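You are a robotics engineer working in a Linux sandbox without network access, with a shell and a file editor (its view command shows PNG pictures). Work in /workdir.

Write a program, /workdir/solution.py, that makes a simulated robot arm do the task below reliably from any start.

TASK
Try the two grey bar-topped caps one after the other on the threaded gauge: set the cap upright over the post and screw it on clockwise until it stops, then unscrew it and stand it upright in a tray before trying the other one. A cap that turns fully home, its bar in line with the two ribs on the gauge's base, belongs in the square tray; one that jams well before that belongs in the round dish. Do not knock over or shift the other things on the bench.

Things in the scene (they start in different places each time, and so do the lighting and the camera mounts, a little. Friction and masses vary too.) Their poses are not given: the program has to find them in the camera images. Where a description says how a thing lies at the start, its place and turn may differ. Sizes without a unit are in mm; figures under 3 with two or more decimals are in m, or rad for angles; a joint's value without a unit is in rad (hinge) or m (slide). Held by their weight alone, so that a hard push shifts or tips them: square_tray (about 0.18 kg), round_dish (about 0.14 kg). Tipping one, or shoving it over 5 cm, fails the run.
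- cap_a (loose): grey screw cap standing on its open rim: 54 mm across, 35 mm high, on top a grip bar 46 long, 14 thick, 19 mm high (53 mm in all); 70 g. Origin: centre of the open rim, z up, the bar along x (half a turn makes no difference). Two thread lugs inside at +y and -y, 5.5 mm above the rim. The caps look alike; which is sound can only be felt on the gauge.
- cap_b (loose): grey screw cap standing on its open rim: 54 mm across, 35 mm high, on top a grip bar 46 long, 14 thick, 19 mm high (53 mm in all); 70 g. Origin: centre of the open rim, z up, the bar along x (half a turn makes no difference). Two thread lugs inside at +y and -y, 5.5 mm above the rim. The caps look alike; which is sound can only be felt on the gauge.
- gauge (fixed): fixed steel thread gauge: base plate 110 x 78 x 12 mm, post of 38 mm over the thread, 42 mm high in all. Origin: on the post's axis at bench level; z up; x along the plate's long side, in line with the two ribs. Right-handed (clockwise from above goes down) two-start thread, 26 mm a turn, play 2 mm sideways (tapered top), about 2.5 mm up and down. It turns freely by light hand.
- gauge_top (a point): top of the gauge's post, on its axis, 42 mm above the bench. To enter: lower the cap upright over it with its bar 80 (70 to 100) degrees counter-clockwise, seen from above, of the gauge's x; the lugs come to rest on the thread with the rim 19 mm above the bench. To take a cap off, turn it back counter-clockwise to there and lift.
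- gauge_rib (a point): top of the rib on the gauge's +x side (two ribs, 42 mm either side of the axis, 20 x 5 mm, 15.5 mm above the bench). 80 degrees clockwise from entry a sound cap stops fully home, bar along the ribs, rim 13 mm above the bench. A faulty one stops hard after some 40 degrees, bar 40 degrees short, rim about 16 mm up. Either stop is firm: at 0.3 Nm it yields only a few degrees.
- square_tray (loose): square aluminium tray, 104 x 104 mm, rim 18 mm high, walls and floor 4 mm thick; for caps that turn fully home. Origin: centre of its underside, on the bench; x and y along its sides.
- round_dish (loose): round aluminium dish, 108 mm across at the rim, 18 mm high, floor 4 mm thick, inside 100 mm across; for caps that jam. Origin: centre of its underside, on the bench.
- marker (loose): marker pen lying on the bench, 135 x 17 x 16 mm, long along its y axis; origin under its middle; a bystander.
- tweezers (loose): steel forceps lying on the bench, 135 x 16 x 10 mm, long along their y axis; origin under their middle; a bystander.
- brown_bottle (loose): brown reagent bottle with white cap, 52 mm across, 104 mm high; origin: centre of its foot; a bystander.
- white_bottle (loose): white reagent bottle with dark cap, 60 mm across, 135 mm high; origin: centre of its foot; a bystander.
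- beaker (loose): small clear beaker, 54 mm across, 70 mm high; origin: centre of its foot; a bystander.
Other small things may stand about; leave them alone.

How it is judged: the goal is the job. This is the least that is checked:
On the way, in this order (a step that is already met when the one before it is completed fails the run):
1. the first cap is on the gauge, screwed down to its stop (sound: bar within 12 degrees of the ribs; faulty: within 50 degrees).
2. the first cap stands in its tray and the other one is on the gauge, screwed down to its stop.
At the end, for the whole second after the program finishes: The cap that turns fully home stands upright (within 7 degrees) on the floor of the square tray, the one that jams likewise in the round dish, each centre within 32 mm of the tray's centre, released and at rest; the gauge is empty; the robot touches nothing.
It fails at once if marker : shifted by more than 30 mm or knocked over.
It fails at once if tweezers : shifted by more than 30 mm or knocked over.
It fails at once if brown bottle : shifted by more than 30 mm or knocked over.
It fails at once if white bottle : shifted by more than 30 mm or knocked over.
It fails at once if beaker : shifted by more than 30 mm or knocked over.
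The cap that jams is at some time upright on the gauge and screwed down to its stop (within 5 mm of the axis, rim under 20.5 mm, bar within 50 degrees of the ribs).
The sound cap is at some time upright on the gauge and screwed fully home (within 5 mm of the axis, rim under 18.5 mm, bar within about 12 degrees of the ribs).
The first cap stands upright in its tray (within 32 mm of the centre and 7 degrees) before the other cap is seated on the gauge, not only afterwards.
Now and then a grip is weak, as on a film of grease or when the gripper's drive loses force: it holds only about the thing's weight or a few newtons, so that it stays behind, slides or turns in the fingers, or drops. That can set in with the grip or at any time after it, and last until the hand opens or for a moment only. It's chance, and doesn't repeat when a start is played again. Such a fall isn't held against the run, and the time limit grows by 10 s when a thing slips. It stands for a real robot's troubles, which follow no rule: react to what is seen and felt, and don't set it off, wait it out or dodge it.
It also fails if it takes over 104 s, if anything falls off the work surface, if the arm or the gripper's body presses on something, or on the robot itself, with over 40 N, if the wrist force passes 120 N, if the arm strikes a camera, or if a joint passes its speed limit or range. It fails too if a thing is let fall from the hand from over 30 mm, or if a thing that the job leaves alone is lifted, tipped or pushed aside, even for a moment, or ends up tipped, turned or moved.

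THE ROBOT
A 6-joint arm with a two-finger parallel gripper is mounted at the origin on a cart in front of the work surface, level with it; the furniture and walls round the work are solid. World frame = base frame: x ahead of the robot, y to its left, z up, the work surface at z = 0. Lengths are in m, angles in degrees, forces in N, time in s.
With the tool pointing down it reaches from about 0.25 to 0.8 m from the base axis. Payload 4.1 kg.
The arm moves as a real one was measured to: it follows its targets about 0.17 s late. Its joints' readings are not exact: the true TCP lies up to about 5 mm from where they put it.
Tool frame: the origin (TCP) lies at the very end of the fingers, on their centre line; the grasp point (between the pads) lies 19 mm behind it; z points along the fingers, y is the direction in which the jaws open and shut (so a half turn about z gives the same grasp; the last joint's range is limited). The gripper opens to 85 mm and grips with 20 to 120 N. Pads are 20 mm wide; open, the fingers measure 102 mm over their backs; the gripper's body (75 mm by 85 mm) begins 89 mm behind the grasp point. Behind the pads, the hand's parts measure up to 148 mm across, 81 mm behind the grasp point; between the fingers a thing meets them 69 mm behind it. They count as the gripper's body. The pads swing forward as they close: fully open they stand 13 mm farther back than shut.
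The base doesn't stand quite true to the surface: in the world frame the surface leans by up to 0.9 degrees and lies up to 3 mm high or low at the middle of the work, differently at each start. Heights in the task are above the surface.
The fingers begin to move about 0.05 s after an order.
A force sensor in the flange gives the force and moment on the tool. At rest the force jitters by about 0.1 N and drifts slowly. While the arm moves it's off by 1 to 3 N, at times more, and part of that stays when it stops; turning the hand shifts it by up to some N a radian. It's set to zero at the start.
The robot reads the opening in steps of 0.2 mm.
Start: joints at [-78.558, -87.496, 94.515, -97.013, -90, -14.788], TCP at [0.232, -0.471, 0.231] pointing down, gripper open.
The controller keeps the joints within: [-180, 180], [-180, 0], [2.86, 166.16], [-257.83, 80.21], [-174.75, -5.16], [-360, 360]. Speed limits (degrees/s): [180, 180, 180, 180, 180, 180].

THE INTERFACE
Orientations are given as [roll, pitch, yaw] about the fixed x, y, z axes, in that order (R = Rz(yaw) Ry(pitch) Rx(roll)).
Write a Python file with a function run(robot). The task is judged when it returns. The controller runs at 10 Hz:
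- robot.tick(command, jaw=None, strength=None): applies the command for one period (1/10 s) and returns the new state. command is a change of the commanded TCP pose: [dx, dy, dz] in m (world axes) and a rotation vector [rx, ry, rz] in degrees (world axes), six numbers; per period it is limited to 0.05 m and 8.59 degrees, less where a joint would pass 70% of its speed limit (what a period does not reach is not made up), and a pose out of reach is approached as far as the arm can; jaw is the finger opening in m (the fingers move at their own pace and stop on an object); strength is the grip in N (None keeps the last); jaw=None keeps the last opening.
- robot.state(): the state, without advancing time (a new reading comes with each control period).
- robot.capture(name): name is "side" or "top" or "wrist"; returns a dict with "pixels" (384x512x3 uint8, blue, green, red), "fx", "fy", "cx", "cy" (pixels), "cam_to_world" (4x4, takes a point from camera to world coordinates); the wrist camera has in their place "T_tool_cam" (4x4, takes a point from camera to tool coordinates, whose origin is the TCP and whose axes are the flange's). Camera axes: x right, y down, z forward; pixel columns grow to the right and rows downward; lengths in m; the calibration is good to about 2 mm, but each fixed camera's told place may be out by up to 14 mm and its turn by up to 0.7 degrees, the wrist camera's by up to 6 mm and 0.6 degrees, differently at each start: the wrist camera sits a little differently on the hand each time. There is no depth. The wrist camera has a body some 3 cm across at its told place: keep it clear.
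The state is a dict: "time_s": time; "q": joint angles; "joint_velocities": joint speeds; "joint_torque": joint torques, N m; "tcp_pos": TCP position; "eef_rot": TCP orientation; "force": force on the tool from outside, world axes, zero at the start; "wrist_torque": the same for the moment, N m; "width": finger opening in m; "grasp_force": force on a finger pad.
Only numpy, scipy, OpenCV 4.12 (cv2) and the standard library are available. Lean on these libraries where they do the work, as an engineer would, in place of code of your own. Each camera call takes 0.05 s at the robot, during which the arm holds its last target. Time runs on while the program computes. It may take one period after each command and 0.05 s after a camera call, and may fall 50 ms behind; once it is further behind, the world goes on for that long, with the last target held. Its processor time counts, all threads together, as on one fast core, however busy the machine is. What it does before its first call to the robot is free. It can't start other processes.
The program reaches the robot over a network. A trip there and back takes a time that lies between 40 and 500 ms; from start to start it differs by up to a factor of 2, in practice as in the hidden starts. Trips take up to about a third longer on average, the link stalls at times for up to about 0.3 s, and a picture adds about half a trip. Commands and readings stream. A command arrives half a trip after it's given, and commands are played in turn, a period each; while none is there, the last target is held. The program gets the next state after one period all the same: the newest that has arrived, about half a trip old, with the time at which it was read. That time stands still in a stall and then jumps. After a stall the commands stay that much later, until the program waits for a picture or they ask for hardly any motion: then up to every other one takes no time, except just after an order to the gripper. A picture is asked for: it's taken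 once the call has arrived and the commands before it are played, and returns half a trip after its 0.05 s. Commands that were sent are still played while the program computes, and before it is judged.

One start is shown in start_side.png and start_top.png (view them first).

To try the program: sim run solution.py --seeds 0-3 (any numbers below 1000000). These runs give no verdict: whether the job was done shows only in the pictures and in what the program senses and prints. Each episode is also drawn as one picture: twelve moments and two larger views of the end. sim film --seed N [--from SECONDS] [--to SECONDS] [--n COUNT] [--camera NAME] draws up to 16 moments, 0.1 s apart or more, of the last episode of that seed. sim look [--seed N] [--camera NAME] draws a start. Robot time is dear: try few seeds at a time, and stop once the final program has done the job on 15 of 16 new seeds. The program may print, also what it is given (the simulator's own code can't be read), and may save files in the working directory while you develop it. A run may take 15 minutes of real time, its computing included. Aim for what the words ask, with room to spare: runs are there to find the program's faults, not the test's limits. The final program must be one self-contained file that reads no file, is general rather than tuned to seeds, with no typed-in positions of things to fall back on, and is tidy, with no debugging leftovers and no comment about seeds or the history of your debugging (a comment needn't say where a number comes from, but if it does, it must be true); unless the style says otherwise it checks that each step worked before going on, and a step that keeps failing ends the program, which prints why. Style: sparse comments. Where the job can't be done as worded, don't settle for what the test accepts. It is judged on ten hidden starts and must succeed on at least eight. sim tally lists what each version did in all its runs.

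View /workdir/start_side.png

View /workdir/start_top.png

```bash
cd /workdir; ls -la; sim --help; nproc; python3 -V
```

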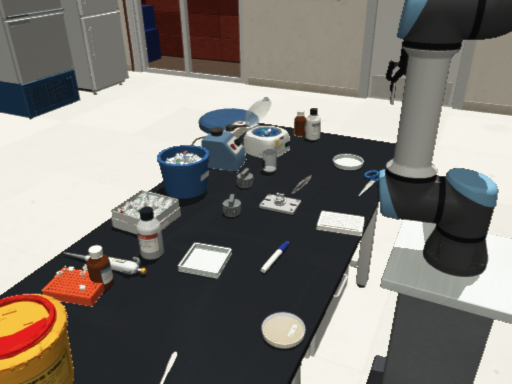

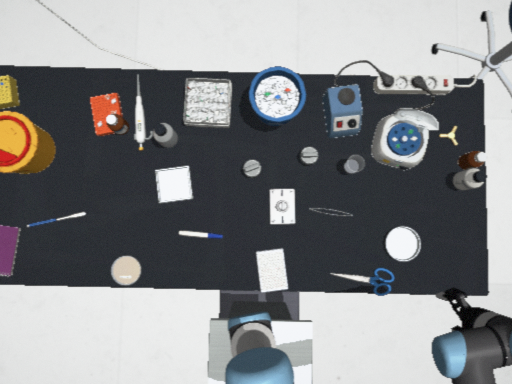

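```text
total 520
drwxr-xr-x  3 agent agent   4096 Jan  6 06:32 .
drwxr-xr-x 23 root  root    4096 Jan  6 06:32 ..
drwxr-xr-x  2 agent agent   4096 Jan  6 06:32 pics
-rw-r--r--  1 agent agent 225947 Jan  1  1970 start_side.png
-rw-r--r--  1 agent agent 289819 Jan  1  1970 start_top.png
usage: sim [-h] {run,look,film,tally} ...

positional arguments:
  {run,look,film,tally}

options:
  -h, --help            show this help message and exit
4
Python 3.13.15
```

```bash
cd /workdir; sim run --help; sim look --help; sim film --help; for s in 1 2; do sim look --seed $s --camera top; done; sim look --seed 1 --camera wrist; ls pics
```

```text
usage: sim run [-h] [--seeds SEEDS] [--film] program

positional arguments:
  program

options:
  -h, --help     show this help message and exit
  --seeds SEEDS
  --film
usage: sim look [-h] [--seed SEED] [--camera CAMERA]

options:
  -h, --help       show this help message and exit
  --seed SEED
  --camera CAMERA
usage: sim film [-h] [--seed SEED] [--from START] [--to STOP] [--n N]
                [--camera CAMERA]

options:
  -h, --help       show this help message and exit
  --seed SEED
  --from START
  --to STOP
  --n N
  --camera CAMERA
picture: /workdir/pics/look_1.png
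picture: /workdir/pics/look_2.png
picture: /workdir/pics/look_3.png
look_1.png
look_2.png
look_3.png
```

View /workdir/pics/look_1.png

View /workdir/pics/look_2.png

View /workdir/pics/look_3.png

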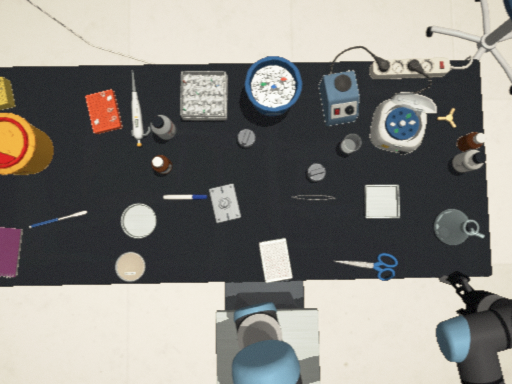

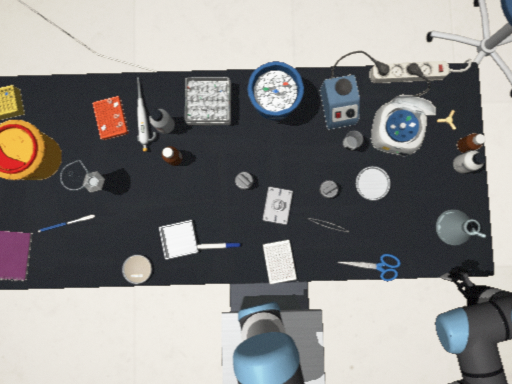

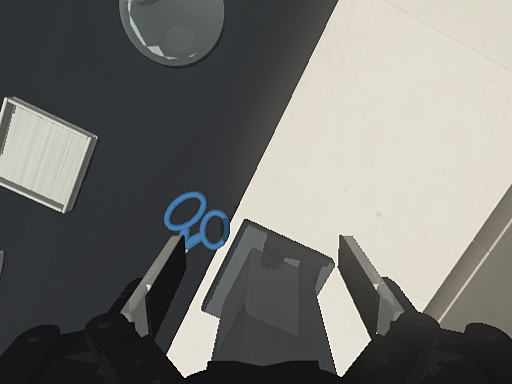

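```bash
cd /workdir; mkdir -p d; cat > grab.py <<'E'
import pickle, numpy as np, os, time
def run(robot):
    np.set_printoptions(precision=4, suppress=True)
    s=robot.state(); out={'s':s}
    for n in ('top','side','wrist'):
        out[n]=robot.capture(n)
        print(n, robot.state()['time_s'], {k:np.array(v) for k,v in out[n].items() if k!='pixels'})
    print(s)
    pickle.dump(out,open('d/g_%d.pkl'%(out['top']['pixels'].astype(np.int64).sum()),'wb'))
E
sim run grab.py --seeds 0-1; ls d pics
```

```text
seed 0: ran (2.01 s)
  peaks (forces smoothed over 0.04 s; joint_speed as a share of its limit): {'wrist_N': 0.02, 'joint_speed': 0.0}
  printed:
    top 0.1667 {'fx': array(431.8758), 'fy': array(431.8758), 'cx': array(261.0029), 'cy': array(187.5553), 'cam_to_world': array([[-0.003 , -0.9955,  0.0948,  0.4358],
           [-1.    ,  0.0037,  0.0069,  0.0257],
           [-0.0072, -0.0948, -0.9955,  1.3718],
           [ 0.    ,  0.    ,  0.    ,  1.    ]])}
    side 0.4167 {'fx': array(453.1376), 'fy': array(453.1376), 'cx': array(250.2943), 'cy': array(194.4257), 'cam_to_world': array([[-0.9003, -0.1983,  0.3876,  0.0204],
           [-0.4352,  0.4362, -0.7876,  1.0574],
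           [-0.0128, -0.8777, -0.479 ,  0.6862],
           [ 0.    ,  0.    ,  0.    ,  1.    ]])}
    wrist 0.6417 {'fx': array(338.12), 'fy': array(338.12), 'cx': array(261.6097), 'cy': array(193.1716), 'T_tool_cam': array([[-0.0003, -0.9656, -0.2601,  0.0773],
           [ 1.    , -0.0002, -0.0001, -0.0037],
           [ 0.0001, -0.2601,  0.9656, -0.1883],
           [ 0.    ,  0.    ,  0.    ,  1.    ]])}
    {'time_s': 0.0, 'q': array([-78.5587, -87.4968,  94.516 , -97.0132, -90.0002, -14.7892]), 'joint_velocities': array([ 0.0959, -0.0547, -0.189 , -0.1128, -0.1468,  0.0133]), 'joint_torque': array([ -0.1107, -24.609 , -22.9579,  -2.5848,  -0.0095,   0.0255]), 'tcp_pos': array([ 0.232 , -0.4709,  0.2312]), 'eef_rot': array([-179.9987,    0.0058,  -63.7695]), 'force': array([0., 0., 0.]), 'wrist_torque': array([-0.    , -0.0006,  0.0004]), 'grasp_force': 0.0, 'width': 0.085456}
seed 1: ran (1.88 s)
  peaks (forces smoothed over 0.04 s; joint_speed as a share of its limit): {'wrist_N': 0.02, 'joint_speed': 0.0}
  printed:
    top 0.1417 {'fx': array(431.8758), 'fy': array(431.8758), 'cx': array(261.0029), 'cy': array(187.5553), 'cam_to_world': array([[-0.019 , -0.9981,  0.0589,  0.4422],
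           [-0.9998,  0.0189, -0.0021,  0.0306],
           [ 0.001 , -0.0589, -0.9983,  1.3595],
           [ 0.    ,  0.    ,  0.    ,  1.    ]])}
    side 0.3333 {'fx': array(453.1376), 'fy': array(453.1376), 'cx': array(250.2943), 'cy': array(194.4257), 'cam_to_world': array([[-0.909 , -0.2105,  0.3598,  0.0467],
           [-0.4168,  0.4418, -0.7944,  1.0679],
           [ 0.0082, -0.8721, -0.4893,  0.7042],
           [ 0.    ,  0.    ,  0.    ,  1.    ]])}
    wrist 0.5417 {'fx': array(338.12), 'fy': array(338.12), 'cx': array(261.6097), 'cy': array(193.1716), 'T_tool_cam': array([[-0.0003, -0.9656, -0.2601,  0.0773],
           [ 1.    , -0.0002, -0.0001, -0.0037],
           [ 0.0001, -0.2601,  0.9656, -0.1883],
           [ 0.    ,  0.    ,  0.    ,  1.    ]])}
    {'time_s': 0.0, 'q': array([-78.558 , -87.4962,  94.5153, -97.0139, -90.0002, -14.7878]), 'joint_velocities': array([-0.0478,  0.0346, -0.1929,  0.0096,  0.2138,  0.1534]), 'joint_torque': array([  0.3557, -24.9582, -22.8974,  -2.564 ,   0.0842,   0.0593]), 'tcp_pos': array([ 0.232 , -0.4709,  0.2312]), 'eef_rot': array([-179.9989,    0.0052,  -63.7702]), 'force': array([0., 0., 0.]), 'wrist_torque': array([0.007 , 0.0047, 0.0026]), 'grasp_force': 0.0, 'width': 0.085456}
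2 run
d:
g_78454197.pkl
g_81059443.pkl

pics:
look_1.png
look_2.png
look_3.png
```

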